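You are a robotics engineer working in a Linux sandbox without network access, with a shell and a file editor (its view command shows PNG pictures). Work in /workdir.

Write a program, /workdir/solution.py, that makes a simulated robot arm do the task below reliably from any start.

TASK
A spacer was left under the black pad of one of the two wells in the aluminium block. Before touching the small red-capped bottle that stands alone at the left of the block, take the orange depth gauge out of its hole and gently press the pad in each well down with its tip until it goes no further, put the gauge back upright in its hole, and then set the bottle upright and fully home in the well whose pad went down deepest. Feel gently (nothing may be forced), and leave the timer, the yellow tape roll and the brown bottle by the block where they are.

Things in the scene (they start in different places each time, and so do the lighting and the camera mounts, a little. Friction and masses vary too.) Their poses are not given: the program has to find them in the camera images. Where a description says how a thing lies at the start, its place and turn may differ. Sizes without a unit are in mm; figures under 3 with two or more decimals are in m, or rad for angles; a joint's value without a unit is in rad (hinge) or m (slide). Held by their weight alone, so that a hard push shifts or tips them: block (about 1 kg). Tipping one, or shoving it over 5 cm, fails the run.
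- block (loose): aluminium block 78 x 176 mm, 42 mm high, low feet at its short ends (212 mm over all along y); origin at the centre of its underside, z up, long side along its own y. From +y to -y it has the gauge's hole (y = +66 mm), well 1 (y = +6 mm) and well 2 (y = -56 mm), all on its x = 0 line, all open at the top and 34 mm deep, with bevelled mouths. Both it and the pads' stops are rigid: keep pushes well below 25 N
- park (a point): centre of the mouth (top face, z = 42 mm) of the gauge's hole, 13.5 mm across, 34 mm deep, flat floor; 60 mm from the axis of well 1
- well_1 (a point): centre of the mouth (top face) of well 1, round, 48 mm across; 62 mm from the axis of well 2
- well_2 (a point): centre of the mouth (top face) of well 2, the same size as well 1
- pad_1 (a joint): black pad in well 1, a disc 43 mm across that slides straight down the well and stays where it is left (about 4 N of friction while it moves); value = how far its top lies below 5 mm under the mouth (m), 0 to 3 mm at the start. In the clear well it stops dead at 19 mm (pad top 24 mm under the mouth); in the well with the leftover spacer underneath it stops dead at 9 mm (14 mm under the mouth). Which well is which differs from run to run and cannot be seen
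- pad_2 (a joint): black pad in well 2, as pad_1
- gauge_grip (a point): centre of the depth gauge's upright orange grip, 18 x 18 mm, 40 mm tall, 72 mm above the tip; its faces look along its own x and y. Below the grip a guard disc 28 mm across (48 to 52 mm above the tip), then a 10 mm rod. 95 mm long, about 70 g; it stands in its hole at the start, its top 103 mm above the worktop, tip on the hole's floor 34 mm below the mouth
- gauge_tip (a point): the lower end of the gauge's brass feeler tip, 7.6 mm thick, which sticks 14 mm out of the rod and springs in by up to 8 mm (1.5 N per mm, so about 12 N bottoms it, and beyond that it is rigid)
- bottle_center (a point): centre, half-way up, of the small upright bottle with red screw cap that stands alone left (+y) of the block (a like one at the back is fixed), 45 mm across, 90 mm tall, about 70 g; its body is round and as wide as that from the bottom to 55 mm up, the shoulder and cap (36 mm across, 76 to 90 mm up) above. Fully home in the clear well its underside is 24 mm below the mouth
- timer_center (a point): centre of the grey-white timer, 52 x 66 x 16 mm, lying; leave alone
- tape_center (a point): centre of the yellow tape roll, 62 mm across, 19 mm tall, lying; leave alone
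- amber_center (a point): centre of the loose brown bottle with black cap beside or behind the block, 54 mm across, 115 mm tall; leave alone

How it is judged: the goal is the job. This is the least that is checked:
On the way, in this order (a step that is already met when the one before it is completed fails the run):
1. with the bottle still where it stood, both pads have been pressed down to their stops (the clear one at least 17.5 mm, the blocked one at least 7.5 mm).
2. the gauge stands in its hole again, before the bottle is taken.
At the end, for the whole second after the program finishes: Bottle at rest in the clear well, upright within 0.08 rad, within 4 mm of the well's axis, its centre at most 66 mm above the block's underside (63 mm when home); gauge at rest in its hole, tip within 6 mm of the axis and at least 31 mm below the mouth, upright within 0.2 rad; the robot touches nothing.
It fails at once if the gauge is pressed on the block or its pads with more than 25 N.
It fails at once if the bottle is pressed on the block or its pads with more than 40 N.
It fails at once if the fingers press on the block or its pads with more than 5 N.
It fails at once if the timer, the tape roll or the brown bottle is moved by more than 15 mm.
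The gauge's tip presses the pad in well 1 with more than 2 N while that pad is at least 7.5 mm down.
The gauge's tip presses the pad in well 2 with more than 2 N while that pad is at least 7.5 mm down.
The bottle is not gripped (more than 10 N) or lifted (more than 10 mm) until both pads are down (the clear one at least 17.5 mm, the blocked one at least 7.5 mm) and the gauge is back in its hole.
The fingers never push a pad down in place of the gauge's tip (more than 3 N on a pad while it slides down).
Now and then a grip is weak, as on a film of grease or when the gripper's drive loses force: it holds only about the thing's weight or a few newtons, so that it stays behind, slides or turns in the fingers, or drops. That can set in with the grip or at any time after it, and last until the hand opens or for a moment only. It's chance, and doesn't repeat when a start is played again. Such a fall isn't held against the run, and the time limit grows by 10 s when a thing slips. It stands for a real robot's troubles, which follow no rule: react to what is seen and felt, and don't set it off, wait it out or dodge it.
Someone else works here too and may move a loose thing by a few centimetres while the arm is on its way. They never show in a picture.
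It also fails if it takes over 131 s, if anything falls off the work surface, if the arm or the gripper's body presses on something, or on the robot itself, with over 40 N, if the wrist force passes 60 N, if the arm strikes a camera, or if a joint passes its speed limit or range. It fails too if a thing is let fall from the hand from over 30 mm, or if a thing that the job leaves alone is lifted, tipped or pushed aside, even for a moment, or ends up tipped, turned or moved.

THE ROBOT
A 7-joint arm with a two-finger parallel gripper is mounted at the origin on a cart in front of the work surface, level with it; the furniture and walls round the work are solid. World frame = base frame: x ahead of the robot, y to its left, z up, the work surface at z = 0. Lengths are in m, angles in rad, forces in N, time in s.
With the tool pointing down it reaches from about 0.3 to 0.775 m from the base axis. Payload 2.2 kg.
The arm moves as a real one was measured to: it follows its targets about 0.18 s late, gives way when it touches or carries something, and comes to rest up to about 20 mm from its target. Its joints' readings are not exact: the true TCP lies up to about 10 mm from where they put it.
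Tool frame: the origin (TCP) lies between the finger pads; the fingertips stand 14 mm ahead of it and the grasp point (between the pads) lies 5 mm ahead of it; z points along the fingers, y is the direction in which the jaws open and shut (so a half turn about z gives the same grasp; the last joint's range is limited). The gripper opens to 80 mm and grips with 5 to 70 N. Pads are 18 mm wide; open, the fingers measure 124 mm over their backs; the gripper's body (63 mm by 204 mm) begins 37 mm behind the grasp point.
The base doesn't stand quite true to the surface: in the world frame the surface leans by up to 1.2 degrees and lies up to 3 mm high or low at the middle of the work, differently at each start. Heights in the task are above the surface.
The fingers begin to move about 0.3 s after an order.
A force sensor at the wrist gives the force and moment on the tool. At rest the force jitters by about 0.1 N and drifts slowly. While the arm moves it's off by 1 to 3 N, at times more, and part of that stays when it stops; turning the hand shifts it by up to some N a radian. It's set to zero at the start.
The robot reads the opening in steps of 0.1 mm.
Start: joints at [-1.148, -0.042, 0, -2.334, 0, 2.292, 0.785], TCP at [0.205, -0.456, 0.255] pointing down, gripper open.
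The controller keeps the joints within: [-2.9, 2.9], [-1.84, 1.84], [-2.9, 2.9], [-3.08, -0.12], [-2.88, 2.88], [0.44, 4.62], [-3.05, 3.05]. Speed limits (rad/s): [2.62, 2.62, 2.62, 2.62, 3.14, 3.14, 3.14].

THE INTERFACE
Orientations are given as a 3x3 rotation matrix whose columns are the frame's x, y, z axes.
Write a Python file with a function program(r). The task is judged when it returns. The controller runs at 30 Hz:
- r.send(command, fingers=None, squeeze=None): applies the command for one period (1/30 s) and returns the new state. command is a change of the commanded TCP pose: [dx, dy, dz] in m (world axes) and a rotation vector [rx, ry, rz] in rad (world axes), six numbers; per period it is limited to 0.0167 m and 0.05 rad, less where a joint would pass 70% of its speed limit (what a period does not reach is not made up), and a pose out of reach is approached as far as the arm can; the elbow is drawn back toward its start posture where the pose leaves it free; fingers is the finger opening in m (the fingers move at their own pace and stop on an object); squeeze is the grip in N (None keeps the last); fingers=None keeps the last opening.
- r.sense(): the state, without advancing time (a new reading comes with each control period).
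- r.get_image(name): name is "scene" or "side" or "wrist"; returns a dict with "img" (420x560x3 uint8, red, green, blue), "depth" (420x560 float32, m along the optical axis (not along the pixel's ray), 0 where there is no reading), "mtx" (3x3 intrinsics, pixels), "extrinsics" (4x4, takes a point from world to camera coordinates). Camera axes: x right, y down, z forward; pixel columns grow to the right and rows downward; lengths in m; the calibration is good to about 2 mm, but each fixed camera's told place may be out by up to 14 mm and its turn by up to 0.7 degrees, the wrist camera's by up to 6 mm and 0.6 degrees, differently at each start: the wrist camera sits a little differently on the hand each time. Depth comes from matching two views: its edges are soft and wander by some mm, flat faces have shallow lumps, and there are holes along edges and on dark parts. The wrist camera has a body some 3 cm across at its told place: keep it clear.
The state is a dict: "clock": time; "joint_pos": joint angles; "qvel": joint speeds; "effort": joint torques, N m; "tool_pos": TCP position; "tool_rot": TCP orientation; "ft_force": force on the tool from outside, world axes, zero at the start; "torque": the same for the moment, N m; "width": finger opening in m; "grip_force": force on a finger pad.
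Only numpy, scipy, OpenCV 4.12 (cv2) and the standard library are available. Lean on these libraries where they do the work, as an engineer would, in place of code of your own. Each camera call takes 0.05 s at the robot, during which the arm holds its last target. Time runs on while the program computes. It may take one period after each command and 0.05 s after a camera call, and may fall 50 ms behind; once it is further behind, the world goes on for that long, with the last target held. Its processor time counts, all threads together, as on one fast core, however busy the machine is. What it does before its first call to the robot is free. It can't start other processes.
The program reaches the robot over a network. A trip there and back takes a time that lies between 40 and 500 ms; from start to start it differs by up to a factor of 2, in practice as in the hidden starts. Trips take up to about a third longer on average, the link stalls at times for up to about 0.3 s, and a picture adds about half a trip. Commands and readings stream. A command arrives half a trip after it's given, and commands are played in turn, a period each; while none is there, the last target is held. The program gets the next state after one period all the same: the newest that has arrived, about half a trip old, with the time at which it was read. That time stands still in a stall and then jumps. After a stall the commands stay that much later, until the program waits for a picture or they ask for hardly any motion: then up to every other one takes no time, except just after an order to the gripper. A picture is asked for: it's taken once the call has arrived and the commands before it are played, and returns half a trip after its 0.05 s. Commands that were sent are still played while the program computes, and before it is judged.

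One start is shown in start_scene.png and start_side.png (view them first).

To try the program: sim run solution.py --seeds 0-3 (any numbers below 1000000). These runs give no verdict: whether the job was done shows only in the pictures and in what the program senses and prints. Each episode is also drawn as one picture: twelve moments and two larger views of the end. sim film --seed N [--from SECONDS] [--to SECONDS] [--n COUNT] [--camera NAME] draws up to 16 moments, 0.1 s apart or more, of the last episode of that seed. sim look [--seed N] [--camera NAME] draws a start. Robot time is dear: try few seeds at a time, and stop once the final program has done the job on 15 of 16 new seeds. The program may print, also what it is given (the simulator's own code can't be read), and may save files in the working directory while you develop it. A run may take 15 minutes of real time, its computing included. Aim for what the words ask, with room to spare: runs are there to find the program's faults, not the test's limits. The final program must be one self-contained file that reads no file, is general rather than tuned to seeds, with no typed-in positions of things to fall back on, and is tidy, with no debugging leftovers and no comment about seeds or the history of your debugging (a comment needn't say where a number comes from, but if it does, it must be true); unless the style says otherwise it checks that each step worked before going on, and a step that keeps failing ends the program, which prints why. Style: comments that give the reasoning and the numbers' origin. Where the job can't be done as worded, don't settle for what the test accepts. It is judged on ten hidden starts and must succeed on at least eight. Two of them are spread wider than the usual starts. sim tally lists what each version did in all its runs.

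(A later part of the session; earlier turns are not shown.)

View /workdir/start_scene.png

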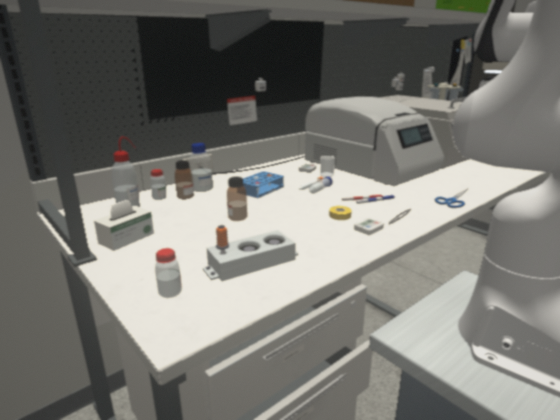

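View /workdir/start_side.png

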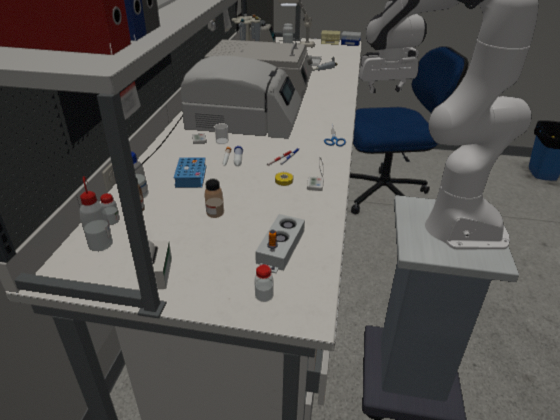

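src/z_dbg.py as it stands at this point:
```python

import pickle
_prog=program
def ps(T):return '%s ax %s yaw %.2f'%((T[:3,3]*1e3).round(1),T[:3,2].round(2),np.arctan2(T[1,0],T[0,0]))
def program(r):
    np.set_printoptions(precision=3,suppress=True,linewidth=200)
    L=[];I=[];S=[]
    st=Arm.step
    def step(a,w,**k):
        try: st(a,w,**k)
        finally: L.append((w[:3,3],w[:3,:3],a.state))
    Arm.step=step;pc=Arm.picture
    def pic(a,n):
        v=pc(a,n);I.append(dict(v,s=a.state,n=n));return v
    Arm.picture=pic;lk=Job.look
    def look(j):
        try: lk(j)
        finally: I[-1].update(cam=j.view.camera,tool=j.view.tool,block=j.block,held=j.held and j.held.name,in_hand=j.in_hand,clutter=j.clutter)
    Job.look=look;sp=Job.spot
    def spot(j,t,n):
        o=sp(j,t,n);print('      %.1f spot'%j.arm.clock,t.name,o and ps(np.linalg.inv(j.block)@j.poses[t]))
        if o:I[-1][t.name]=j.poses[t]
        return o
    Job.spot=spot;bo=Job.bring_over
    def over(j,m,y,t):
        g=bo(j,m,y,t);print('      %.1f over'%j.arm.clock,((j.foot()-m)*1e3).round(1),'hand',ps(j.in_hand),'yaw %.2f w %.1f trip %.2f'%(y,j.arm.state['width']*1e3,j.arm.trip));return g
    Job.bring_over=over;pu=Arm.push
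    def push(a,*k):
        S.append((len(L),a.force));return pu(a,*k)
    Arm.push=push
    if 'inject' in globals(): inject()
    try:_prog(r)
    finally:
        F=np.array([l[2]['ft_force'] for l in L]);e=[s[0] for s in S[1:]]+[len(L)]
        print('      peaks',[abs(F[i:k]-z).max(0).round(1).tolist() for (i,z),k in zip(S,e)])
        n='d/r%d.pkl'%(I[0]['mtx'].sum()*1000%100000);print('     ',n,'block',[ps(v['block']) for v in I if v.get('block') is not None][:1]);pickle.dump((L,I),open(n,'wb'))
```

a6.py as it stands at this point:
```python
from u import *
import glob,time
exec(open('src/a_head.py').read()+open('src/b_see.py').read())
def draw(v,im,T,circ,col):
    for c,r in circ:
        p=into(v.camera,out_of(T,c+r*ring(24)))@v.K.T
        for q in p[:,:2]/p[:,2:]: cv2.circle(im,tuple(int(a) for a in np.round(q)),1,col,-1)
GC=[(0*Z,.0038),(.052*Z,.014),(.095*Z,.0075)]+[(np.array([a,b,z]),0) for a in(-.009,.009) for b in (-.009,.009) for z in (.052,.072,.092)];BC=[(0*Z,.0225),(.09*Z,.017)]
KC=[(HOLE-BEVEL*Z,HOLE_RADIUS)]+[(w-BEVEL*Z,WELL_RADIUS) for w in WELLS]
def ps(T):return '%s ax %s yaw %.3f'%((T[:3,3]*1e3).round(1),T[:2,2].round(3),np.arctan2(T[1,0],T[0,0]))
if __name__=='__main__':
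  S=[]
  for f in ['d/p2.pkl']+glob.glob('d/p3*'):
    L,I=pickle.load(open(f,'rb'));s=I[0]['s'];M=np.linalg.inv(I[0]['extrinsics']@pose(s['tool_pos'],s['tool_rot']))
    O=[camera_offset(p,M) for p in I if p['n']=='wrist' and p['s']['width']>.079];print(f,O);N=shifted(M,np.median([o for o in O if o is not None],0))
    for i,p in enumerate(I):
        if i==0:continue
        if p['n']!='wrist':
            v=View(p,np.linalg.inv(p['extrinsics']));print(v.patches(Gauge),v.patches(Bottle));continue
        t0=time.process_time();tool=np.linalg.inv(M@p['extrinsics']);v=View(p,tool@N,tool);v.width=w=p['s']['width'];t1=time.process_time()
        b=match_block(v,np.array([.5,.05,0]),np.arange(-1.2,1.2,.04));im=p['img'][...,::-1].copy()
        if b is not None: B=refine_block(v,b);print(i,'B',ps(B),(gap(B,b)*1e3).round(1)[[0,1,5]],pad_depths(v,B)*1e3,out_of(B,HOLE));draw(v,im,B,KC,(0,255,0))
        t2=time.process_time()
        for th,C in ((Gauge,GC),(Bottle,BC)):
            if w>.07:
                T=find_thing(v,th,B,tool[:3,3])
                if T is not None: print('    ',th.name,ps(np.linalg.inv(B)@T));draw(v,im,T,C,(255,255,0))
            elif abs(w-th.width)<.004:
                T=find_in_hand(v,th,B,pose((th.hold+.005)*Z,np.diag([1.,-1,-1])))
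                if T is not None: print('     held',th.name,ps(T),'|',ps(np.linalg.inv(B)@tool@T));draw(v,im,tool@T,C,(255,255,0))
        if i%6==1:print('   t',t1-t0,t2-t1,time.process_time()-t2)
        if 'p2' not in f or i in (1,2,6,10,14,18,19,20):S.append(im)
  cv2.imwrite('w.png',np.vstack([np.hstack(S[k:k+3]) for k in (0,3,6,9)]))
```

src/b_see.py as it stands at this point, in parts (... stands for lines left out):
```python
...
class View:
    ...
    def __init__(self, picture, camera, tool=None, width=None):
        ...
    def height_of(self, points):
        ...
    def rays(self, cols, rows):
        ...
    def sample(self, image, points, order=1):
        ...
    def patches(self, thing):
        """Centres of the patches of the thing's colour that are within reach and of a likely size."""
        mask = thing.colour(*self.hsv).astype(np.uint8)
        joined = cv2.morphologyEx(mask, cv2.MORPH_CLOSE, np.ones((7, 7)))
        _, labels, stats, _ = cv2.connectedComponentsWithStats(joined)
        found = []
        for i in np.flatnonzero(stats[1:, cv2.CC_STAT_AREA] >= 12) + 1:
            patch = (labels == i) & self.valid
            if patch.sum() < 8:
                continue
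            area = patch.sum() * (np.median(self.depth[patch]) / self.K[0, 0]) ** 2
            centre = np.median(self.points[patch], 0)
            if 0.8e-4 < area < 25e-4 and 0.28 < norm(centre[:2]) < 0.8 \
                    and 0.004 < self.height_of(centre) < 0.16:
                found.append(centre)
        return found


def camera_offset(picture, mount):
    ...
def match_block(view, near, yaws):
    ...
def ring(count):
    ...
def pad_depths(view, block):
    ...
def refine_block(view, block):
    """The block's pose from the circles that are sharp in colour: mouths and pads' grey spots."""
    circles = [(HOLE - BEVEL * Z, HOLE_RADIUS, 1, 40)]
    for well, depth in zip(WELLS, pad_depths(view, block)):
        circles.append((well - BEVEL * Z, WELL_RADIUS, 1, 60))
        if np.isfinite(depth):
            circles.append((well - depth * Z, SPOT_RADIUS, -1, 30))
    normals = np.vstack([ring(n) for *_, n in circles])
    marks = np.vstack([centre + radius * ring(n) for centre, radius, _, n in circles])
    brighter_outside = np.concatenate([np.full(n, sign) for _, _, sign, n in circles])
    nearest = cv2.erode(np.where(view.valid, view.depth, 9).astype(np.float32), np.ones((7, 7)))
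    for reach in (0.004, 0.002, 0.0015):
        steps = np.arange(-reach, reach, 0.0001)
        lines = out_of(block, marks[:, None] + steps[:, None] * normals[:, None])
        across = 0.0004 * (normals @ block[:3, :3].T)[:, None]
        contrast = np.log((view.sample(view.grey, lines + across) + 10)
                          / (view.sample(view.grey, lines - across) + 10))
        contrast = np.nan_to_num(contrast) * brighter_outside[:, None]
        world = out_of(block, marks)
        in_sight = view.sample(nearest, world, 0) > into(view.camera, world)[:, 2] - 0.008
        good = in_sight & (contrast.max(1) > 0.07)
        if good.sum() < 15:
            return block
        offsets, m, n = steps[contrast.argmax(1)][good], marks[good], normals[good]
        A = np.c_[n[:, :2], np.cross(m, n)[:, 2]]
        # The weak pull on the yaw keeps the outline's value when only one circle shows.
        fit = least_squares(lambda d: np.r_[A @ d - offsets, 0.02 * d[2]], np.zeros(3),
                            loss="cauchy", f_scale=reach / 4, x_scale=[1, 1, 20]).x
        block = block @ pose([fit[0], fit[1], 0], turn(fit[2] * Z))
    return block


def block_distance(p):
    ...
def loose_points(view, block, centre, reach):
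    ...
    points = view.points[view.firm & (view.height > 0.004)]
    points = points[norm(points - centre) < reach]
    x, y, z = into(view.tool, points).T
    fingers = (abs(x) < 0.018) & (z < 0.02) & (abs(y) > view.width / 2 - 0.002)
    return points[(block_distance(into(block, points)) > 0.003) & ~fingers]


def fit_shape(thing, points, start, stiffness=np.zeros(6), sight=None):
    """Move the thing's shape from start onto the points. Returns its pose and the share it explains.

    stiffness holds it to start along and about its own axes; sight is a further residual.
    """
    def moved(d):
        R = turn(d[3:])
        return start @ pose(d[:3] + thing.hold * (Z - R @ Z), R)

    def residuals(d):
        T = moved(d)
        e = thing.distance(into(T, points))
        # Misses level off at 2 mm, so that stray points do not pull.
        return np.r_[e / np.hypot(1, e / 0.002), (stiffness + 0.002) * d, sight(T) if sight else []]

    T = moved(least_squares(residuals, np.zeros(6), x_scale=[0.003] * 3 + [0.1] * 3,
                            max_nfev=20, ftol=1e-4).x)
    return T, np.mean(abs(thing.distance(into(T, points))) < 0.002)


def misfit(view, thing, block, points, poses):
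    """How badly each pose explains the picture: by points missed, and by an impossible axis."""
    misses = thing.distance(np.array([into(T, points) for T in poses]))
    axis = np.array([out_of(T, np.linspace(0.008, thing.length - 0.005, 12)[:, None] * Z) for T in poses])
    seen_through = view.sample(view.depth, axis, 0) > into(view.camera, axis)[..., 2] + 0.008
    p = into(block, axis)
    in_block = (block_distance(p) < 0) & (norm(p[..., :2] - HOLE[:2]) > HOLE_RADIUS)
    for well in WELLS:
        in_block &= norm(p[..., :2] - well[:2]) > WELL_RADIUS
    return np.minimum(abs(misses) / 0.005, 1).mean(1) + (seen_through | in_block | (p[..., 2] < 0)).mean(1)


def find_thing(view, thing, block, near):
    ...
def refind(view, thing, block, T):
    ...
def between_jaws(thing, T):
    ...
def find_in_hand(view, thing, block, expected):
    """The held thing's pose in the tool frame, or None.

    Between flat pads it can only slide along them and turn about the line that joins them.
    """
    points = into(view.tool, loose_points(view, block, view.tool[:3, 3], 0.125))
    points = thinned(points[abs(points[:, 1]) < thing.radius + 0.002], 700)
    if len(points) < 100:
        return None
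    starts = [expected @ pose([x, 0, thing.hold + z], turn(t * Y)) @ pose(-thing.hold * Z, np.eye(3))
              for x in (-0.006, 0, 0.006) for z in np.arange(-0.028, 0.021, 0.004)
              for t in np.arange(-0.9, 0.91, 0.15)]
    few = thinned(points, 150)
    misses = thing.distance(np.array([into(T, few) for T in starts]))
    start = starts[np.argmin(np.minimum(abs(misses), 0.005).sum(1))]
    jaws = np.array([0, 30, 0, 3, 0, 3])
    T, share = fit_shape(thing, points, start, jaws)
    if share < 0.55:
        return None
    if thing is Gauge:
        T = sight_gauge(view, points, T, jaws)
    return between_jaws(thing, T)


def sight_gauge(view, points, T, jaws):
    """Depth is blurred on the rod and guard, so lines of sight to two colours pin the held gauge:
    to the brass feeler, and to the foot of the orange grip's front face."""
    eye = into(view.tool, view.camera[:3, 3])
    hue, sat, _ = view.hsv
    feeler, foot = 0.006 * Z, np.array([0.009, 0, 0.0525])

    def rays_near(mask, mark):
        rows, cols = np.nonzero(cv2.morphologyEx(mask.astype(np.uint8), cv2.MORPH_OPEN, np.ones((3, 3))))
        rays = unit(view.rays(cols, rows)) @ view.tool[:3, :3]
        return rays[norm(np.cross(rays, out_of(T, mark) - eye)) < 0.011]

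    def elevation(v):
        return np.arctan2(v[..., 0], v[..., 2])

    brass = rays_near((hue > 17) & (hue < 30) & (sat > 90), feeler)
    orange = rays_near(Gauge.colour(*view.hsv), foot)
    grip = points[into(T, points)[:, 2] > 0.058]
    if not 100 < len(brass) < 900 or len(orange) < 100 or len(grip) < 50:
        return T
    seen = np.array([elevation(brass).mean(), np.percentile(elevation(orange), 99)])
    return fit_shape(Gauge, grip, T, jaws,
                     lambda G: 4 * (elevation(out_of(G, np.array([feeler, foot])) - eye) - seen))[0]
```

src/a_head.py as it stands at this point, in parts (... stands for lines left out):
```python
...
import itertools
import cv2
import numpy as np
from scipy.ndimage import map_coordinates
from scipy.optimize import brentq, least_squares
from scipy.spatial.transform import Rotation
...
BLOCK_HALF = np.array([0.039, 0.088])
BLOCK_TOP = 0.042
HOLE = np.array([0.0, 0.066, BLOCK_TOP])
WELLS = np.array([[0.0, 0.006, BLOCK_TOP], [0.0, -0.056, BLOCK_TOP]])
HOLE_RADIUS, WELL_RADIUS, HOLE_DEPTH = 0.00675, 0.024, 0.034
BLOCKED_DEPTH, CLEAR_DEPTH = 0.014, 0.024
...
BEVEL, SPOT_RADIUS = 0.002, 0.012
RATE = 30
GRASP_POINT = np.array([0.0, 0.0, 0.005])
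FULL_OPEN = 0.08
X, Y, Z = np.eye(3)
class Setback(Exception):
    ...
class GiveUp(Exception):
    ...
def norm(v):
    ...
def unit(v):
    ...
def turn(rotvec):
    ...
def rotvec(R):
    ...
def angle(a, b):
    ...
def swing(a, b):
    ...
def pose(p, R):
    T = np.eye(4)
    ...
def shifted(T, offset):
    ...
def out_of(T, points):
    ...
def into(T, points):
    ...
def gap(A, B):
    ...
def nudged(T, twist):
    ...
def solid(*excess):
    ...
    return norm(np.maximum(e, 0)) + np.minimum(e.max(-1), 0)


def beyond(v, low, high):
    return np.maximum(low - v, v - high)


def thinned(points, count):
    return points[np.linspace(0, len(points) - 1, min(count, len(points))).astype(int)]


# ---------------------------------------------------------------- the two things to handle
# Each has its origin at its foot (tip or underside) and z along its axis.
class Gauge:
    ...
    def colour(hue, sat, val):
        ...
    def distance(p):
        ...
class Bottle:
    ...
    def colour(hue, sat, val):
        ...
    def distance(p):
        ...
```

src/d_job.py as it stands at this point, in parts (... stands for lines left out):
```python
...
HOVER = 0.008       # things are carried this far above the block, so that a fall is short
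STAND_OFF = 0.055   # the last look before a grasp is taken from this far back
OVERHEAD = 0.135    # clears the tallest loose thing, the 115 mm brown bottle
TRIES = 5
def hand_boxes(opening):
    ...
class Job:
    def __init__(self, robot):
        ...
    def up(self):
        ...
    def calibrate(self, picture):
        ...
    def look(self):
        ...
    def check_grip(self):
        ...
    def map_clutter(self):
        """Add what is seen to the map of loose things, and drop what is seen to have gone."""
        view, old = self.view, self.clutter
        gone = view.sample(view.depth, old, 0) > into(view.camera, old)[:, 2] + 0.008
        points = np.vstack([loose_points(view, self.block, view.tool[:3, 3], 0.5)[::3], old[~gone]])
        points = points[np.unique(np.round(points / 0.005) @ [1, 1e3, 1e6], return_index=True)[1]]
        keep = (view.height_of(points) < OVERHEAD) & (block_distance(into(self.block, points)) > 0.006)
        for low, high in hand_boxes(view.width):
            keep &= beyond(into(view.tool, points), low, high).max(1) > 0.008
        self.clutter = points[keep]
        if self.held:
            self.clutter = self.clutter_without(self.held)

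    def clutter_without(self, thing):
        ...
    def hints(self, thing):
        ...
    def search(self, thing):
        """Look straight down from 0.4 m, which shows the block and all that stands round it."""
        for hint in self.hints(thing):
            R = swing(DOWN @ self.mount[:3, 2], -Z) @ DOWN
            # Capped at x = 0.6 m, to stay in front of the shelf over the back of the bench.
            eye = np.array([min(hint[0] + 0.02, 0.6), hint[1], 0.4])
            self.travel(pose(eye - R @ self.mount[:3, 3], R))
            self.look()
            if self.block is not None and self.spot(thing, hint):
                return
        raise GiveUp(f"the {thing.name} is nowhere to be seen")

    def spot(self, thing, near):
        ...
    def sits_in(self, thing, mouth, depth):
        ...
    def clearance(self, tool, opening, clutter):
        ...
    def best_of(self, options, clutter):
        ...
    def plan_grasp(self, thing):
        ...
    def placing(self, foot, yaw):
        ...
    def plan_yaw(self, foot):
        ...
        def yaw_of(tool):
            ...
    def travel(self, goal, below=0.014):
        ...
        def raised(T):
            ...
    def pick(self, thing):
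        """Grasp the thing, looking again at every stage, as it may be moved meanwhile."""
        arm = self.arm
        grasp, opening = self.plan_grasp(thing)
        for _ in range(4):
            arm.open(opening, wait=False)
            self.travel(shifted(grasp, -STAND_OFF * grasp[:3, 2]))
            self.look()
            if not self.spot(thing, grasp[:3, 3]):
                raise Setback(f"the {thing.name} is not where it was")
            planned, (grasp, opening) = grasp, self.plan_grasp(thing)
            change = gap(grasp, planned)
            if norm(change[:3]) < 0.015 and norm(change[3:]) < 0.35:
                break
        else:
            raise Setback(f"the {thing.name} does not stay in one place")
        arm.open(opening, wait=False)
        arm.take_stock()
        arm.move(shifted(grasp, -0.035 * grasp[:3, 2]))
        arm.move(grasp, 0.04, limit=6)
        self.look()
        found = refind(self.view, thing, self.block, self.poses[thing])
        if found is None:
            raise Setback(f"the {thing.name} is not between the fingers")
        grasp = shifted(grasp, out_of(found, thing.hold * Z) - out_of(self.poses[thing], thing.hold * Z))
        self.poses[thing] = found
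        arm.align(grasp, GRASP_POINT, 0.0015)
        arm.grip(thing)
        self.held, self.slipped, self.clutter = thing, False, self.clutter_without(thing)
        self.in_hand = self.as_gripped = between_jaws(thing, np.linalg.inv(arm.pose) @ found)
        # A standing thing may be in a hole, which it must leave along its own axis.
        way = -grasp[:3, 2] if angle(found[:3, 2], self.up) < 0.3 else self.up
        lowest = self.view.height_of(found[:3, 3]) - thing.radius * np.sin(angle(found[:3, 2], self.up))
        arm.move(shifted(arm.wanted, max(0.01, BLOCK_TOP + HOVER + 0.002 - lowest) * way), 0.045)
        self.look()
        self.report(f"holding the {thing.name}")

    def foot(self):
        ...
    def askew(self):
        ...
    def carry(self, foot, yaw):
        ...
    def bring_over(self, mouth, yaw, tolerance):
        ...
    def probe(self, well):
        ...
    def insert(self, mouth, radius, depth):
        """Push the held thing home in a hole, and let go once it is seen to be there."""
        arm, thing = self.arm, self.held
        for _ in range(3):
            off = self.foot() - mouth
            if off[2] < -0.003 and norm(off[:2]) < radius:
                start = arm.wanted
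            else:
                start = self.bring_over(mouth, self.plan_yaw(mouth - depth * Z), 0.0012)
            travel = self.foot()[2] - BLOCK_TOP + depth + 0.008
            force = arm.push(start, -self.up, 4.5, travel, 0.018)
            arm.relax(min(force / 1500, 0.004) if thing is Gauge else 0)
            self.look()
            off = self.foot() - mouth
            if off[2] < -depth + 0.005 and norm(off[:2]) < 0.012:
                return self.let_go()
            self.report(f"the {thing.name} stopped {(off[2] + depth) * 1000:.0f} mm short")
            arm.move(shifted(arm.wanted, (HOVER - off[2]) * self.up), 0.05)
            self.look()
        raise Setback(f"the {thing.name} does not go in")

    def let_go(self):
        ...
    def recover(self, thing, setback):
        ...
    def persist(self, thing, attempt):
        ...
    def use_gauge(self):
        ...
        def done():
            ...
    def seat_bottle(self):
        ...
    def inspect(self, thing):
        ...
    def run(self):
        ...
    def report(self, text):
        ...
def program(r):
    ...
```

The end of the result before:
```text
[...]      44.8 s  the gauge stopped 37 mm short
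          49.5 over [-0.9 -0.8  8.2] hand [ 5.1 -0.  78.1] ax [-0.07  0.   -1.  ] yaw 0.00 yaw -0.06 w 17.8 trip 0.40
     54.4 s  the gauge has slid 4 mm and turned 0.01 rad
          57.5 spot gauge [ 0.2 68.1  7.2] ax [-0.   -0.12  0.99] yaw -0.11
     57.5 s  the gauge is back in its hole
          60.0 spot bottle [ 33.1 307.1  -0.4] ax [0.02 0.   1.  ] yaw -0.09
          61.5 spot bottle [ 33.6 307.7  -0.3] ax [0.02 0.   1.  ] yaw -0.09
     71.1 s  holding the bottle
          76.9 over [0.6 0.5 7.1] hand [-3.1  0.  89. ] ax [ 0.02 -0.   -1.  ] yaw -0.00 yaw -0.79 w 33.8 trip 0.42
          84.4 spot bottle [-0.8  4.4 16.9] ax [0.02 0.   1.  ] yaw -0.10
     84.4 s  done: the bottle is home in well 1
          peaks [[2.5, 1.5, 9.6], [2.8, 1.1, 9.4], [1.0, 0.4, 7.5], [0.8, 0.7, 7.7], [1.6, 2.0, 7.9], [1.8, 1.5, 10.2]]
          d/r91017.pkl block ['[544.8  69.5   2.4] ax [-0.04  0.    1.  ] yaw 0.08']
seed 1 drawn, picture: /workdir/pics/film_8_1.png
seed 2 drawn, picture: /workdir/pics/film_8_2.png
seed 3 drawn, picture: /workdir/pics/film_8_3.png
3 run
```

```bash
cd /workdir; sed -i "s/I\[0\]\['mtx'\].sum()\*1000%100000/I[1]['extrinsics'].sum()*1e6%100000/" src/z_dbg.py; cat > a7.py <<'E'
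from a6 import *
L,I=pickle.load(open('d/r91017.pkl','rb'))
p=[p for p in I if p.get('held')=='gauge'][1];v=View(p,p['cam'],p['tool'],p['s']['width'])
P=into(v.tool,v.points);eye=into(v.tool,v.camera[:3,3])
for r in range(235,420,4):
    # column on the y=0 plane
    c=np.argmin(abs(P[r,300:390,1])+9*(P[r,300:390,2]>.09)+9*~v.valid[r,300:390])+300 if r>262 else None
    if c is None: q=into(v.camera,out_of(v.tool,np.array([0,0,.078])))@v.K.T;c=int(q[0]/q[2])
    print(r,c,(P[r,c]*1e3).round(1),[int(h[r,c]) for h in v.hsv],v.firm[r,c])
im=p['img'][...,::-1].copy();q=I[2];u=View(q,q['cam'],q['tool'],.08);print(Gauge.colour(*u.hsv).sum(),u.patches(Gauge))
cv2.imwrite('w.png',np.hstack([cv2.resize(im[210:420,250:450],None,fx=4,fy=4),cv2.resize(q['img'][...,::-1],None,fx=2,fy=2)]))
t=np.array([l[2]['clock'] for l in L]);P=np.array([l[2]['tool_pos'] for l in L]);R=np.array([l[0] for l in L]);k=t>5
plot([(n,t[k],np.c_[P[k,i],R[k,i]].clip(-1,.17 if i==2 else 1)) for i,n in enumerate('xyz')]+[('F',t[k],np.array([l[2]['ft_force'] for l in L])[k]),('w',t[k],np.array([l[2]['width'] for l in L])[k])],H=250,W=1900)
print([round(p['s']['clock'],1) for p in I])
E
python3 a7.py
```

View /workdir/w.png

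View /workdir/t.png

```text
235 323 [-0.   1.7 94.2] [0, 11, 112] True
239 323 [-1.7  1.7 93.5] [0, 9, 110] True
243 323 [ 2.5  0.2 81.3] [18, 137, 67] False
247 323 [ 3.8 -0.5 75.4] [18, 158, 66] True
251 323 [ 3.9 -0.9 71.7] [18, 167, 67] True
255 323 [ 4.7 -1.5 67.1] [15, 36, 56] True
259 323 [ 5.1 -1.9 63.3] [6, 23, 55] True
263 329 [ 5.2 -0.  60. ] [6, 22, 57] True
267 330 [ 5.8 -0.2 56.2] [8, 30, 34] True
271 331 [ 4.8  0.1 55. ] [0, 18, 56] True
275 332 [ 4.9  0.1 52.1] [174, 22, 57] True
279 333 [ 5.   0.1 49.4] [6, 22, 57] True
283 335 [ 6.5  0.  44.6] [6, 25, 52] False
287 342 [13.9 -0.1 31. ] [0, 0, 24] True
291 343 [13.4 -0.  29.6] [105, 8, 62] True
295 343 [12.   0.1 29.6] [0, 8, 65] True
299 343 [10.9  0.1 29.2] [30, 4, 63] True
303 342 [ 9.1 -0.  29.7] [30, 4, 64] True
307 342 [ 8.2 -0.1 29. ] [9, 60, 68] True
311 344 [ 9.2 -0.1 25.7] [11, 228, 85] True
315 345 [ 9.2 -0.1 23.9] [10, 197, 48] True
319 346 [ 9.3 -0.1 21.9] [11, 209, 83] True
323 347 [ 9.  -0.  20.6] [11, 222, 85] True
327 348 [ 9.1 -0.1 18.7] [12, 227, 82] True
331 349 [ 8.9 -0.  17.3] [9, 189, 50] True
335 350 [ 9.1 -0.1 15.5] [12, 225, 85] True
339 351 [ 9.3 -0.1 13.6] [12, 219, 85] True
343 352 [ 8.7  0.  12.8] [12, 224, 75] True
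347 353 [ 9.  -0.1 11. ] [9, 170, 57] True
351 354 [ 8.4  0.1 10.1] [12, 225, 85] True
355 355 [8.3 0.1 8.8] [11, 216, 86] True
359 356 [8.5 0.1 7.2] [11, 222, 86] True
363 357 [ 9.2 -0.1  5.2] [4, 146, 28] True
367 358 [ 8.9 -0.1  4.2] [11, 213, 85] True
371 359 [8.4 0.1 3.4] [11, 222, 85] True
375 360 [ 8.7 -0.   1.9] [11, 219, 85] True
379 361 [8.5 0.1 0.9] [11, 224, 81] True
383 362 [ 8.3  0.1 -0.2] [6, 143, 34] True
387 363 [ 8.6  0.  -1.7] [11, 219, 86] True
391 364 [ 8.7 -0.  -2.9] [11, 213, 86] True
395 365 [ 8.8 -0.  -4.1] [11, 213, 86] True
399 366 [ 8.7 -0.  -5.1] [11, 211, 86] True
403 367 [ 8.8 -0.1 -6.3] [11, 216, 85] True
407 368 [ 8.7 -0.  -7.2] [11, 214, 87] True
411 369 [ 8.4  0.  -8. ] [12, 217, 107] True
415 369 [ 8.1 -0.1 -8.7] [12, 212, 131] True
419 370 [ 7.9 -0.  -9.5] [12, 216, 149] True
230 [array([0.5394, 0.1349, 0.0998])]
[0.4, 1.0, 4.4, 6.8, 8.8, 11.7, 15.8, 17.6, 23.4, 25.3, 30.1, 32.6, 34.2, 38.3, 39.8, 41.2, 44.6, 46.1, 47.5, 54.4, 57.5, 59.8, 61.5, 64.3, 71.0, 75.7, 81.4, 84.4]
```

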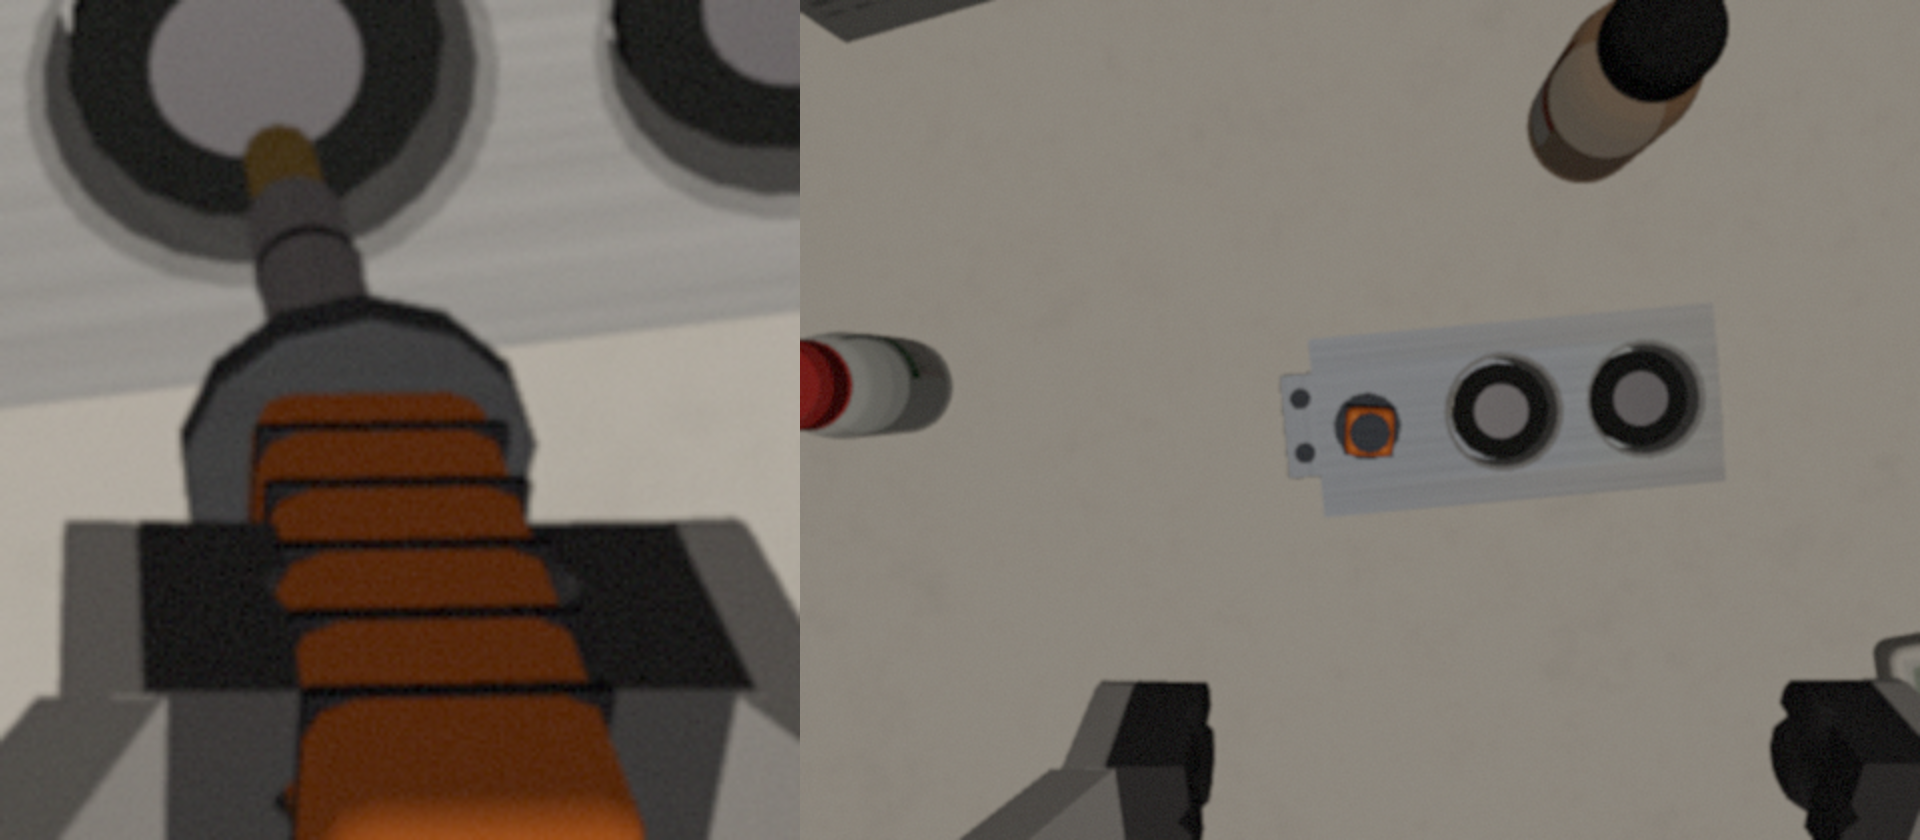

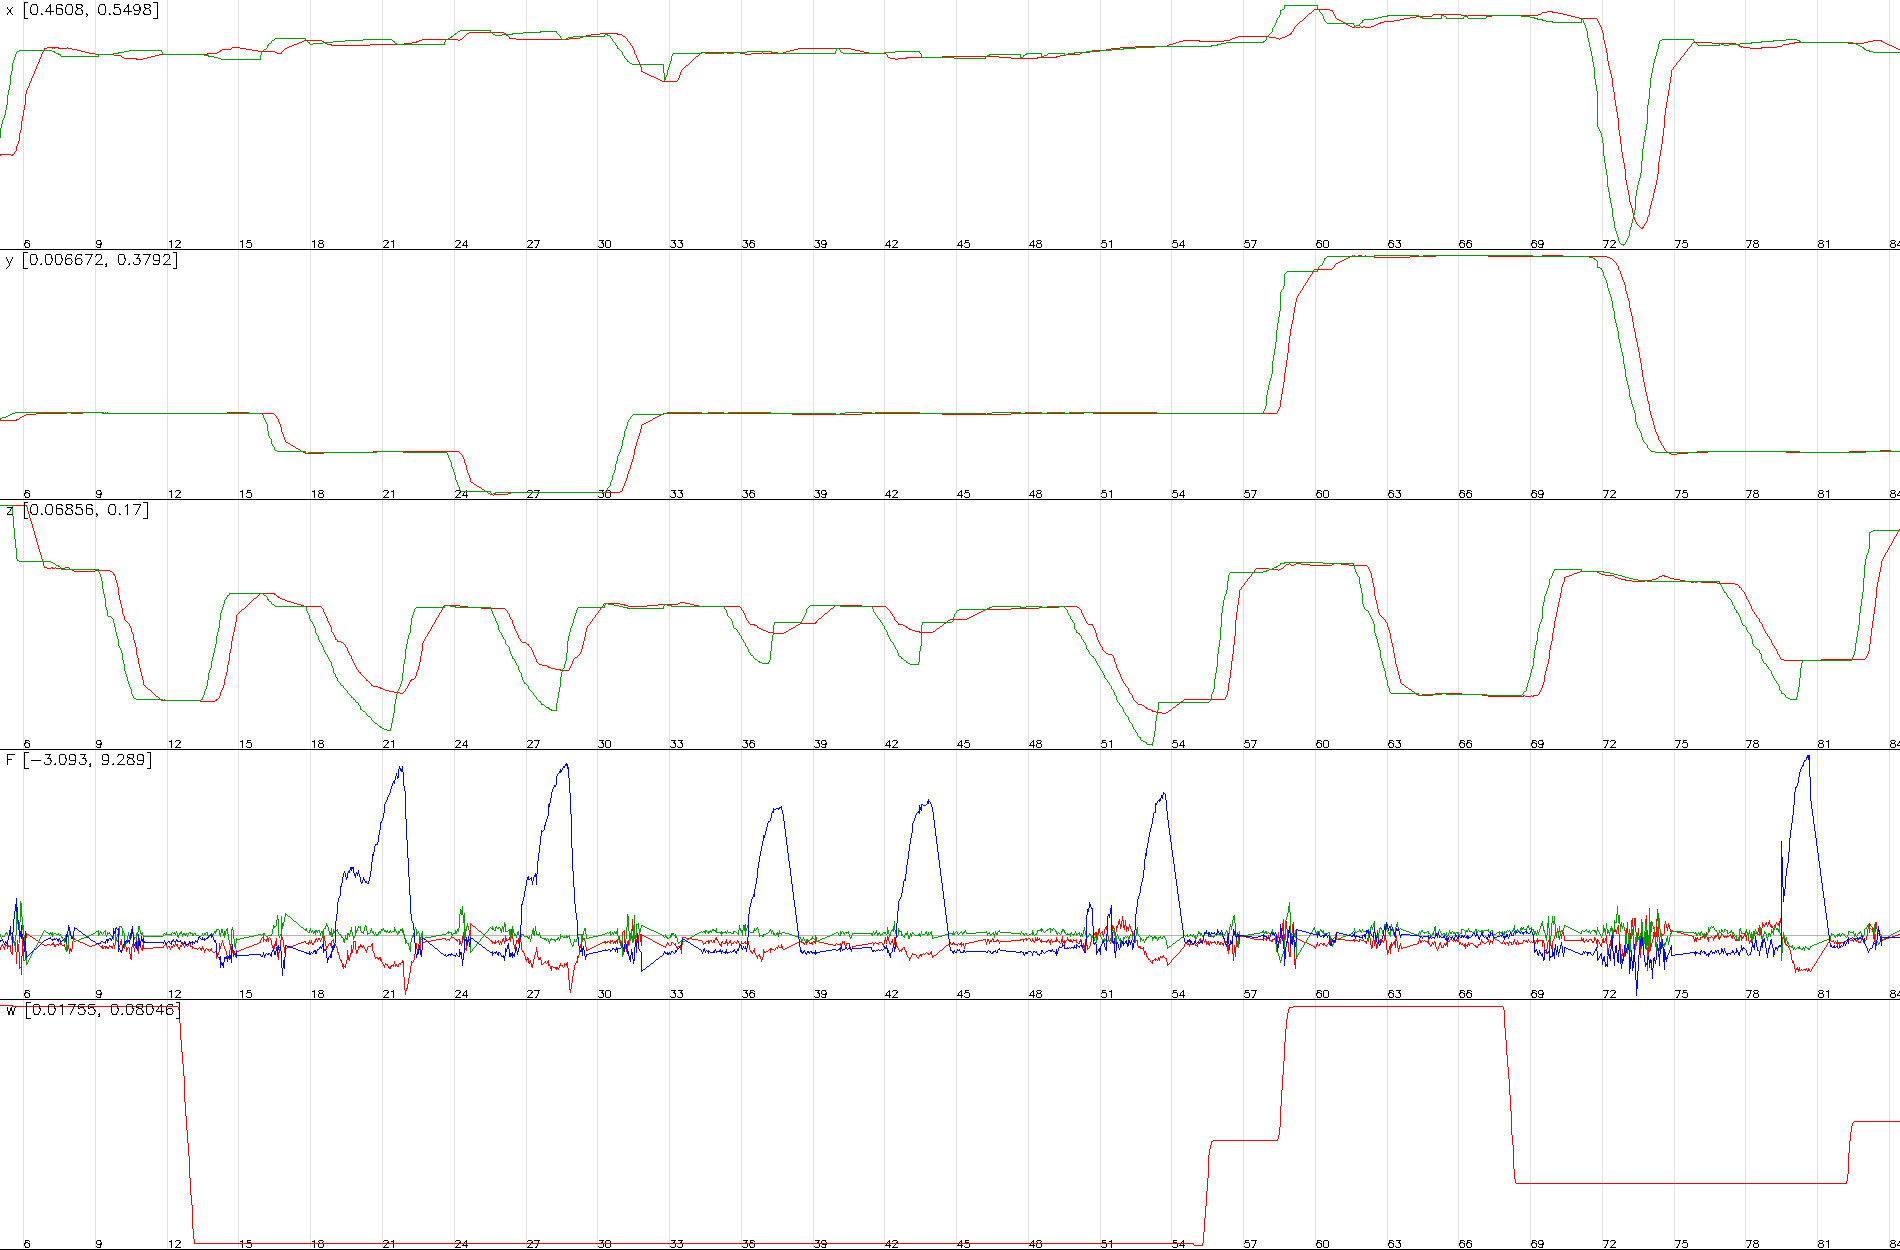

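```bash
cd /workdir; cat > ed.py <<'E'
def sub(f,*pairs):
    f='src/'+f;s=open(f).read()
    for a,b in zip(pairs[::2],pairs[1::2]):
        assert s.count(a)==1,(s.count(a),a);s=s.replace(a,b)
    open(f,'w').write(s)
E
python3 - <<'E'
from ed import sub
s=open('src/b_see.py').read();open('src/b_see.py','w').write(s[:s.index('def sight_gauge')])
sub('b_see.py','''    jaws = np.array([0, 30, 0, 3, 0, 3])
    T, share = fit_shape(thing, points, start, jaws)
    if share < 0.55:
        return None
    if thing is Gauge:
        T = sight_gauge(view, points, T, jaws)
    return between_jaws(thing, T)
''','''    T, share = fit_shape(thing, points, start, np.array([0, 1, 0, 0.5, 0, 3]))
    return T if share > 0.55 else None
''',"stiffness=np.zeros(6), sight=None)","stiffness=np.zeros(6))","; sight is a further residual.",".",", sight(T) if sight else []","",
'''    points = thinned(points[abs(points[:, 1]) < thing.radius + 0.002], 700)
''','''    # One point per mm cube, so that the far end, which matters most, counts as much as the near one.
    points = thinned(one_per_cell(points[abs(points[:, 1]) < thing.radius + 0.002], 0.001), 1200)
''',
"    starts = [expected @","    expected = between_jaws(thing, expected)\n    starts = [expected @",
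"np.ones((7, 7)))\n        _, labels","np.ones((9, 9)))\n        _, labels",
"            if 0.8e-4 <","            # From straight above only a thin ring of the gauge's orange shows.\n            if 0.2e-4 <")
sub('a_head.py',"def thinned(",'''def one_per_cell(points, size):
    return points[np.unique(np.round(points / size) @ [1, 1e4, 1e8], return_index=True)[1]]


def thinned(''')
sub('d_job.py',"points[np.unique(np.round(points / 0.005) @ [1, 1e3, 1e6], return_index=True)[1]]","one_per_cell(points, 0.005)",
"from 0.4 m,","from 0.44 m,","min(hint[0] + 0.02, 0.6), hint[1], 0.4]","min(hint[0] + 0.04, 0.6), hint[1] + 0.03, 0.44]",
"            # Capped at x = 0.6 m, to stay in front of the shelf over the back of the bench.","            # A little to one side, to see the thing's flank, and in front of the shelf at x = 0.7 m.",
'''            change = gap(grasp, planned)
            if norm(change[:3]) < 0.015 and norm(change[3:]) < 0.35:''','''            change = gap(grasp, planned)
            if norm(change[:3]) < 0.015 and norm(change[3:5]) < 0.25 and abs(change[5]) < 0.6:''',
"GRASP_POINT, 0.0015","GRASP_POINT, 0.002")
E
export OMP_NUM_THREADS=1; python3 a6.py | grep -E 'held'; python3 - <<'E'
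from a6 import *
L,I=pickle.load(open('d/r91017.pkl','rb'))
for p in I:
    if p.get('held')=='gauge':
        v=View(p,p['cam'],p['tool'],p['s']['width']);T=find_in_hand(v,Gauge,p['block'],p['in_hand']);print(ps(T),'|',ps(np.linalg.inv(p['block'])@v.tool@T))
for l in L[::4]:
    if 64<l[2]['clock']<68 or 47<l[2]['clock']<50: print(round(l[2]['clock'],2),(l[0]*1e3).round(1),((l[2]['tool_pos']-l[0])*1e3).round(1),(rotvec(l[2]['tool_rot']@l[1].T)*1e3).round(0),(l[2]['qvel']*1e3).round(0))
E
```

```text
     held gauge [ 2.9 -0.2 80.5] ax [-0.018  0.002] yaw -0.000 | [ 1.  65.2 55.9] ax [-0.005  0.012] yaw 0.181
     held gauge [ 2.8 -0.2 80.5] ax [-0.017  0.002] yaw -0.000 | [ 8.2 10.2 53.9] ax [0.004 0.011] yaw 0.187
     held gauge [ 2.5  0.4 80.3] ax [-0.013  0.001] yaw -0.000 | [ 4.2  7.6 16.1] ax [0.009 0.016] yaw 0.187
     held gauge [ 2.8 -0.5 80.5] ax [-0.017  0.002] yaw -0.000 | [ 5.5 10.6 56.1] ax [-0.002  0.008] yaw 0.186
     held gauge [ 2.7 -0.2 80.5] ax [-0.016  0.002] yaw -0.000 | [  5.9 -52.8  54. ] ax [0.003 0.011] yaw 0.183
     held gauge [ 2.2 -0.1 80.3] ax [-0.009  0.001] yaw -0.000 | [  5.2 -51.7  25.4] ax [0.012 0.016] yaw 0.191
     held gauge [ 2.8 -0.3 80.5] ax [-0.017  0.002] yaw -0.000 | [  6.2 -48.6  56.1] ax [-0.004  0.007] yaw 0.193
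     held gauge [ 2.7 -0.5 80.5] ax [-0.015  0.002] yaw -0.000 | [ 5.  67.5 53.2] ax [0.007 0.015] yaw 0.183
     held gauge [ 2.7  0.9 80.5] ax [-0.016  0.001] yaw -0.000 | [ 2.  63.4  6.3] ax [-0.012  0.011] yaw 0.167
     held bottle [ 4.4 -1.  92.8] ax [-0.018  0.008] yaw 0.000 | [-46.9 211.4  -1.1] ax [0.003 0.006] yaw 0.304
     held bottle [ 4.5 -1.  92.8] ax [-0.02   0.008] yaw 0.000 | [-44.  213.2  52.4] ax [-0.003  0.002] yaw 0.304
     held bottle [ 4.4 -1.  92.8] ax [-0.019  0.008] yaw 0.000 | [-48.9   7.   54.3] ax [0.007 0.003] yaw 0.310
     held bottle [ 4.4 -1.  92.8] ax [-0.018  0.008] yaw 0.000 | [  9.9 -47.1  52.7] ax [0.007 0.003] yaw 0.314
     held bottle [ 4.5 -1.  92.8] ax [-0.02   0.008] yaw 0.000 | [ 5.9 10.7 52.1] ax [-0.003 -0.   ] yaw 0.304
     held bottle [ 3.1 -0.8 92.7] ax [-0.001  0.006] yaw -0.000 | [ 1.3  5.8 17.2] ax [0.016 0.01 ] yaw 0.303
[ 0.6 -0.6 77.7] ax [-0.011  0.002] yaw -0.000 | [ 2.3 64.6 56.1] ax [-0.014  0.007] yaw -0.155
[ 0.6 -0.8 77.8] ax [-0.011  0.002] yaw -0.000 | [-3.3  4.5 51.1] ax [ 0.065 -0.009] yaw -0.151
[ 0.6 -0.7 77.7] ax [-0.011  0.002] yaw -0.000 | [-1.1  7.8 51.8] ax [ 0.051 -0.012] yaw -0.146
[ 0.5 -0.9 77.7] ax [-0.01   0.002] yaw -0.000 | [ -3.4 -58.   50.7] ax [ 0.061 -0.011] yaw -0.152
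[ 0.4 -0.8 77.7] ax [-0.009  0.002] yaw -0.000 | [ -2.8 -54.3  52.5] ax [ 0.052 -0.013] yaw -0.147
[ 0.7 -0.6 77.8] ax [-0.013  0.002] yaw -0.000 | [-14.4  67.3  51.7] ax [ 0.056 -0.009] yaw -0.145
[ 0.5 -1.  77.7] ax [-0.01   0.002] yaw -0.000 | [-4.3 66.4 51. ] ax [ 0.065 -0.009] yaw -0.154
[ 0.6 -0.7 77.8] ax [-0.012  0.002] yaw -0.000 | [-2.8 64.5 42.7] ax [ 0.057 -0.01 ] yaw -0.157
[ 0.6 -0.7 77.8] ax [-0.011  0.002] yaw -0.000 | [-2.3 64.5 51.1] ax [ 0.057 -0.009] yaw -0.153
[ 0.5 -0.9 77.7] ax [-0.009  0.002] yaw -0.000 | [-4.5 67.1 50.8] ax [ 0.064 -0.01 ] yaw -0.151
[ 0.5 -0.7 77.8] ax [-0.011  0.002] yaw -0.000 | [-5.1 65.5 45.6] ax [ 0.059 -0.011] yaw -0.155
[ 0.5 -0.9 77.8] ax [-0.011  0.002] yaw -0.000 | [-5.5 65.4 49.3] ax [ 0.06 -0.01] yaw -0.153
[ 0.6 -0.9 77.8] ax [-0.011  0.002] yaw -0.000 | [-6.5 66.7 50.1] ax [ 0.066 -0.009] yaw -0.151
[-0.   0.1 81.5] ax [-0.003  0.001] yaw 0.000 | [-0.5 66.   7.8] ax [ 0.057 -0.014] yaw -0.158
47.68 [530.2 133.3 126.4] [-0. -0. -0.] [-0.  0.  0.] [ 1. -0. -1. -0.  0.  1. -0.]
47.81 [530.9 133.7 126.7] [-0.8 -0.5 -0.3] [-1.  4.  0.] [-0.  0. -1. -0.  1. -0.  0.]
47.92 [531.6 134.2 127. ] [-1.5 -0.9 -0.6] [-2.  7.  0.] [ 0. -1. -0.  0. -0.  0.  0.]
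48.03 [531.7 134.2 127. ] [-1.5 -1.  -0.6] [-2.  7.  0.] [ 0.  0. -0. -0. -1.  1.  0.]
48.22 [531.7 134.2 127. ] [-1.5 -1.  -0.6] [-2.  7.  0.] [ 0.  0.  0. -0.  4.  1. -3.]
48.3 [531.7 134.2 127. ] [-1.6 -0.9 -0.6] [-2.  7. -0.] [ 1. -0. -0.  0.  4. -0. -3.]
48.48 [531.7 134.2 127. ] [-1.4 -0.9 -0.5] [-2.  7. -0.] [ 1.  1. -0.  4.  0.  0. -0.]
48.57 [530.5 133.4 126.6] [-0.1 -0.1 -0. ] [-0.  1. -0.] [-1. -1. -0.  2. -0.  1. -0.]
48.75 [531.2 133.9 126.9] [-0.8 -0.5 -0.2] [-1.  4. -0.] [ 0.  0. -0.  0.  0.  0.  0.]
48.88 [531.7 134.2 127. ] [-1.3 -0.9 -0.3] [-2.  7. -0.] [ 0. -0.  0.  0.  1.  0.  0.]
48.98 [531.7 134.2 127. ] [-1.3 -0.8 -0.4] [-2.  7. -0.] [-0. -0. -0. -0. -1.  0.  0.]
49.16 [531.7 134.2 127. ] [-1.2 -0.9 -0.3] [-2.  7. -0.] [-0.  1. -2.  2. -0.  1. -0.]
49.26 [531.7 134.2 127. ] [-0.9 -0.9 -0.1] [-2.  6. -0.] [ 4.  0. -4.  6.  0.  3. -0.]
49.41 [531.7 134.2 127. ] [-0.6 -0.8  0.1] [-2.  5. -0.] [ 1.  1.  1.  1.  1. 10.  0.]
49.52 [531.2 133.4 126.6] [0.  0.  0.6] [ 0. -0. -0.] [-0. -0.  1.  0.  1.  2. -0.]
49.68 [531.6 134.  124.1] [-0.4 -0.6  3.1] [-1.  3. -0.] [ 0.  0. -0.  0.  1.  0. -1.]
49.82 [531.9 134.2 121.6] [-0.6 -0.8  5.6] [-1.  4. -0.] [ 0. -0. -0. -0. -0.  0. -0.]
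49.92 [532.  134.2 119.2] [-0.7 -0.8  8. ] [-1.  4. -0.] [ 0. -0. -0.  0. -1.  0. -0.]
64.33 [545.9 378.   90.5] [-0.4 -1.7 -1. ] [-6.  3.  2.] [ 1. -0. -1.  1.  0.  0.  1.]
64.44 [545.2 376.9  89.6] [ 0.3 -0.6 -0.2] [-2.  1.  1.] [ 1.  0.  1.  1.  0.  0. -0.]
64.52 [544.7 377.8  89.9] [ 0.8 -1.5 -0.5] [-5.  3.  2.] [ 1. -0. -0.  0. -0.  0. -1.]
64.72 [544.6 377.9  90. ] [ 0.9 -1.7 -0.5] [-6.  3.  2.] [-1.  0.  1. -0. -0. -0.  0.]
64.82 [544.6 377.9  90. ] [ 0.9 -1.7 -0.5] [-6.  3.  2.] [ 5. -0. -6. -1.  0.  5.  1.]
64.98 [544.6 377.9  90. ] [ 1.7 -0.9 -0. ] [-3. -2.  2.] [ 20.  -0. -13.   1.  16.  40.  -0.]
65.11 [544.6 377.9  90. ] [1.7 0.4 0.3] [-0. -5.  2.] [20.  0. -9.  0. 18. 22.  1.]
65.26 [544.6 377.9  90. ] [1.5 1.2 0.5] [ 1. -6.  2.] [ 7. -0. -3.  0.  4.  4.  0.]
65.4 [545.6 378.7  90.3] [0.5 0.5 0.2] [ 0. -2.  0.] [-0.  1. -3.  2.  2.  0.  0.]
65.51 [544.8 378.1  90. ] [1.5 1.  0.4] [ 1. -5.  1.] [-0.  0. -3. -0.  3.  0. -0.]
65.66 [544.6 377.9  90. ] [1.7 1.  0.5] [ 1. -6.  1.] [-1.  0.  0.  1.  2. -1. -0.]
65.79 [544.6 377.9  90. ] [1.7 1.  0.5] [ 1. -6.  1.] [ 0. -0. -1.  1.  3.  1. -0.]
65.93 [544.6 377.9  90. ] [1.7 1.  0.5] [ 2. -5. -0.] [-0.  1.  1. -1. 15.  0.  0.]
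66.07 [544.6 377.9  90. ] [1.5 1.  0.3] [ 3. -4. -2.] [ 0.  0.  0. -6. 14.  1.  0.]
66.18 [544.6 377.9  90. ] [1.2 0.9 0.1] [ 3. -3. -3.] [ 0.  0.  0. -4.  4.  1.  0.]
66.33 [545.4 378.5  90. ] [ 0.3  0.3 -0.1] [ 1. -1. -1.] [ 0. -1.  0. -1.  1. -0.  0.]
66.42 [544.7 378.   90. ] [ 1.   0.7 -0.1] [ 3. -2. -3.] [-0. -1. -1. -1.  1. -1.  0.]
66.59 [544.6 377.9  90. ] [ 1.2  0.7 -0.1] [ 3. -3. -3.] [-0.  0. -2.  0.  1.  0. -0.]
66.73 [544.6 377.9  90. ] [ 1.3  0.6 -0. ] [ 3. -3. -4.] [-1. -1. -1.  0. -0.  1. -2.]
66.85 [544.6 377.9  90. ] [ 1.3  0.5 -0.1] [ 3. -3. -3.] [ 0.  0. -2. -2.  0. -0. -8.]
66.99 [544.6 377.9  90. ] [ 1.2  0.2 -0.3] [ 2. -2. -2.] [ -1.   0.  -2.  -6.   0.  -1. -10.]
67.07 [544.6 377.9  90. ] [ 1.1 -0.  -0.5] [ 2. -2. -2.] [ 0. -0. -2. -4.  0. -0. -6.]
67.24 [545.7 377.8  89.4] [-0.  -0.2 -0.1] [-0.  0.  0.] [-0. -0. -1. -1. -0.  0. -2.]
67.37 [545.7 377.8  89.4] [-0.  -0.3 -0.1] [-0.  0.  0.] [-0. -0. -1. -0.  0. -0. -0.]
67.46 [545.7 377.8  89.4] [ 0.  -0.3 -0.1] [-0.  0.  0.] [ 0.  0. -0.  1. -0. -0. -1.]
67.46 [545.7 377.8  89.4] [ 0.  -0.3 -0.1] [-0.  0.  0.] [ 0.  0. -0.  1. -0. -0. -1.]
67.79 [545.7 377.8  89.4] [ 0.1 -0.4 -0.1] [-0.  0.  0.] [ 0. -1. -1. -0. -1. -0.  0.]
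67.92 [545.7 377.8  89.4] [ 0.1 -0.4 -0.1] [-1.  0.  0.] [ 0.  0. -0. -0. -0.  1.  0.]
```

```bash
cd /workdir; python3 - <<'E'
from ed import sub
sub('b_see.py','''def misfit(view''','''def unexplained(thing, points, eye, poses):
    """For each pose, the share of points that miss the shape or lie on a face turned from the eye."""
    pairs = np.array([points, points + 0.001 * unit(points - eye)])
    at, behind = np.moveaxis(thing.distance(np.array([into(T, pairs) for T in poses])), 1, 0)
    return np.minimum(abs(at) / 0.005 + 0.5 * (behind > at), 1).mean(1)


def misfit(view''','''    misses = thing.distance(np.array([into(T, points) for T in poses]))
''','',"    return np.minimum(abs(misses) / 0.005, 1).mean(1) + (seen_through | in_block | (p[..., 2] < 0)).mean(1)",
"    impossible = seen_through | in_block | (p[..., 2] < 0)\n    return unexplained(thing, points, view.camera[:3, 3], poses) + impossible.mean(1)",
'''    few = thinned(points, 150)
    misses = thing.distance(np.array([into(T, few) for T in starts]))
    start = starts[np.argmin(np.minimum(abs(misses), 0.005).sum(1))]
    T, share = fit_shape(thing, points, start, np.array([0, 1, 0, 0.5, 0, 3]))
''','''    eye = into(view.tool, view.camera[:3, 3])
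    start = starts[np.argmin(unexplained(thing, thinned(points, 100), eye, starts))]
    # The gauge's 4 mm guard also fits with its wrong face, so the neighbouring starts are tried too.
    fits = [fit_shape(thing, points, shifted(start, along * start[:3, 2]), np.array([0, 1, 0, 0.5, 0, 3]))
            for along in ((-0.004, 0, 0.004) if thing is Gauge else (0,))]
    T, share = fits[np.argmin(unexplained(thing, points, eye, [T for T, _ in fits]))]
''')
sub('d_job.py',"Z), 0.0012)","Z), 0.0015)")
E
export OMP_NUM_THREADS=1; python3 a6.py | grep -E 'gauge| t '
```

```text
     gauge [ 0.4 66.4  7.3] ax [-0.002 -0.009] yaw 0.202
   t 0.022920657999999983 0.05961380400000005 0.28320631799999996
     gauge [-0.1 66.3  7.1] ax [ 0.003 -0.009] yaw 0.205
     held gauge [ 2.7 -0.3 84.4] ax [-0.014  0.002] yaw -0.000 | [ 0.8 65.2 52. ] ax [-0.002  0.012] yaw 0.181
     held gauge [ 2.6 -0.2 84.4] ax [-0.014  0.002] yaw 0.000 | [ 7.9 10.1 50. ] ax [0.007 0.011] yaw 0.187
     held gauge [ 1.9  0.1 84.3] ax [-0.005  0.001] yaw -0.000 | [ 3.5  7.7 12.1] ax [0.018 0.017] yaw 0.186
     held gauge [ 2.6 -0.5 84.4] ax [-0.013  0.002] yaw -0.000 | [ 5.3 10.5 52.2] ax [0.001 0.008] yaw 0.186
     held gauge [ 2.5 -0.4 84.4] ax [-0.012  0.001] yaw -0.000 | [  5.6 -52.7  50.1] ax [0.006 0.013] yaw 0.183
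   t 0.009469215999999836 0.0588171329999998 0.14013682400000027
     held gauge [ 2.  -0.1 84.3] ax [-0.006  0.001] yaw -0.000 | [  4.9 -51.9  21.5] ax [0.016 0.016] yaw 0.190
     held gauge [ 2.6 -0.3 84.5] ax [-0.014  0.002] yaw -0.000 | [  6.  -48.7  52.1] ax [-0.001  0.008] yaw 0.193
     held gauge [ 2.5 -0.4 84.4] ax [-0.012  0.002] yaw -0.000 | [ 4.7 67.3 49.2] ax [0.01  0.016] yaw 0.183
     held gauge [ 2.   0.2 84.4] ax [-0.005  0.001] yaw -0.000 | [ 1.1 63.9  2.4] ax [-0.001  0.014] yaw 0.167
     gauge [-0.7 65.8  7.3] ax [ 0.009 -0.014] yaw 0.239
   t 0.009940995999999647 0.03160849300000024 0.07844145899999999
   t 0.009987212999999606 0.05771407200000045 0.0484117589999995
     gauge [ 1.2 63.   7.3] ax [-0.008  0.016] yaw 0.199
     gauge [-3.7 64.1  7.5] ax [0.019 0.011] yaw 0.394
     gauge [ 0.3 67.1  7.8] ax [ 0.003 -0.021] yaw 0.238
     gauge [-0.6 64.3  7.2] ax [-0.009  0.024] yaw -0.189
     gauge [-0.2 65.2  7.3] ax [0.004 0.007] yaw -0.248
```

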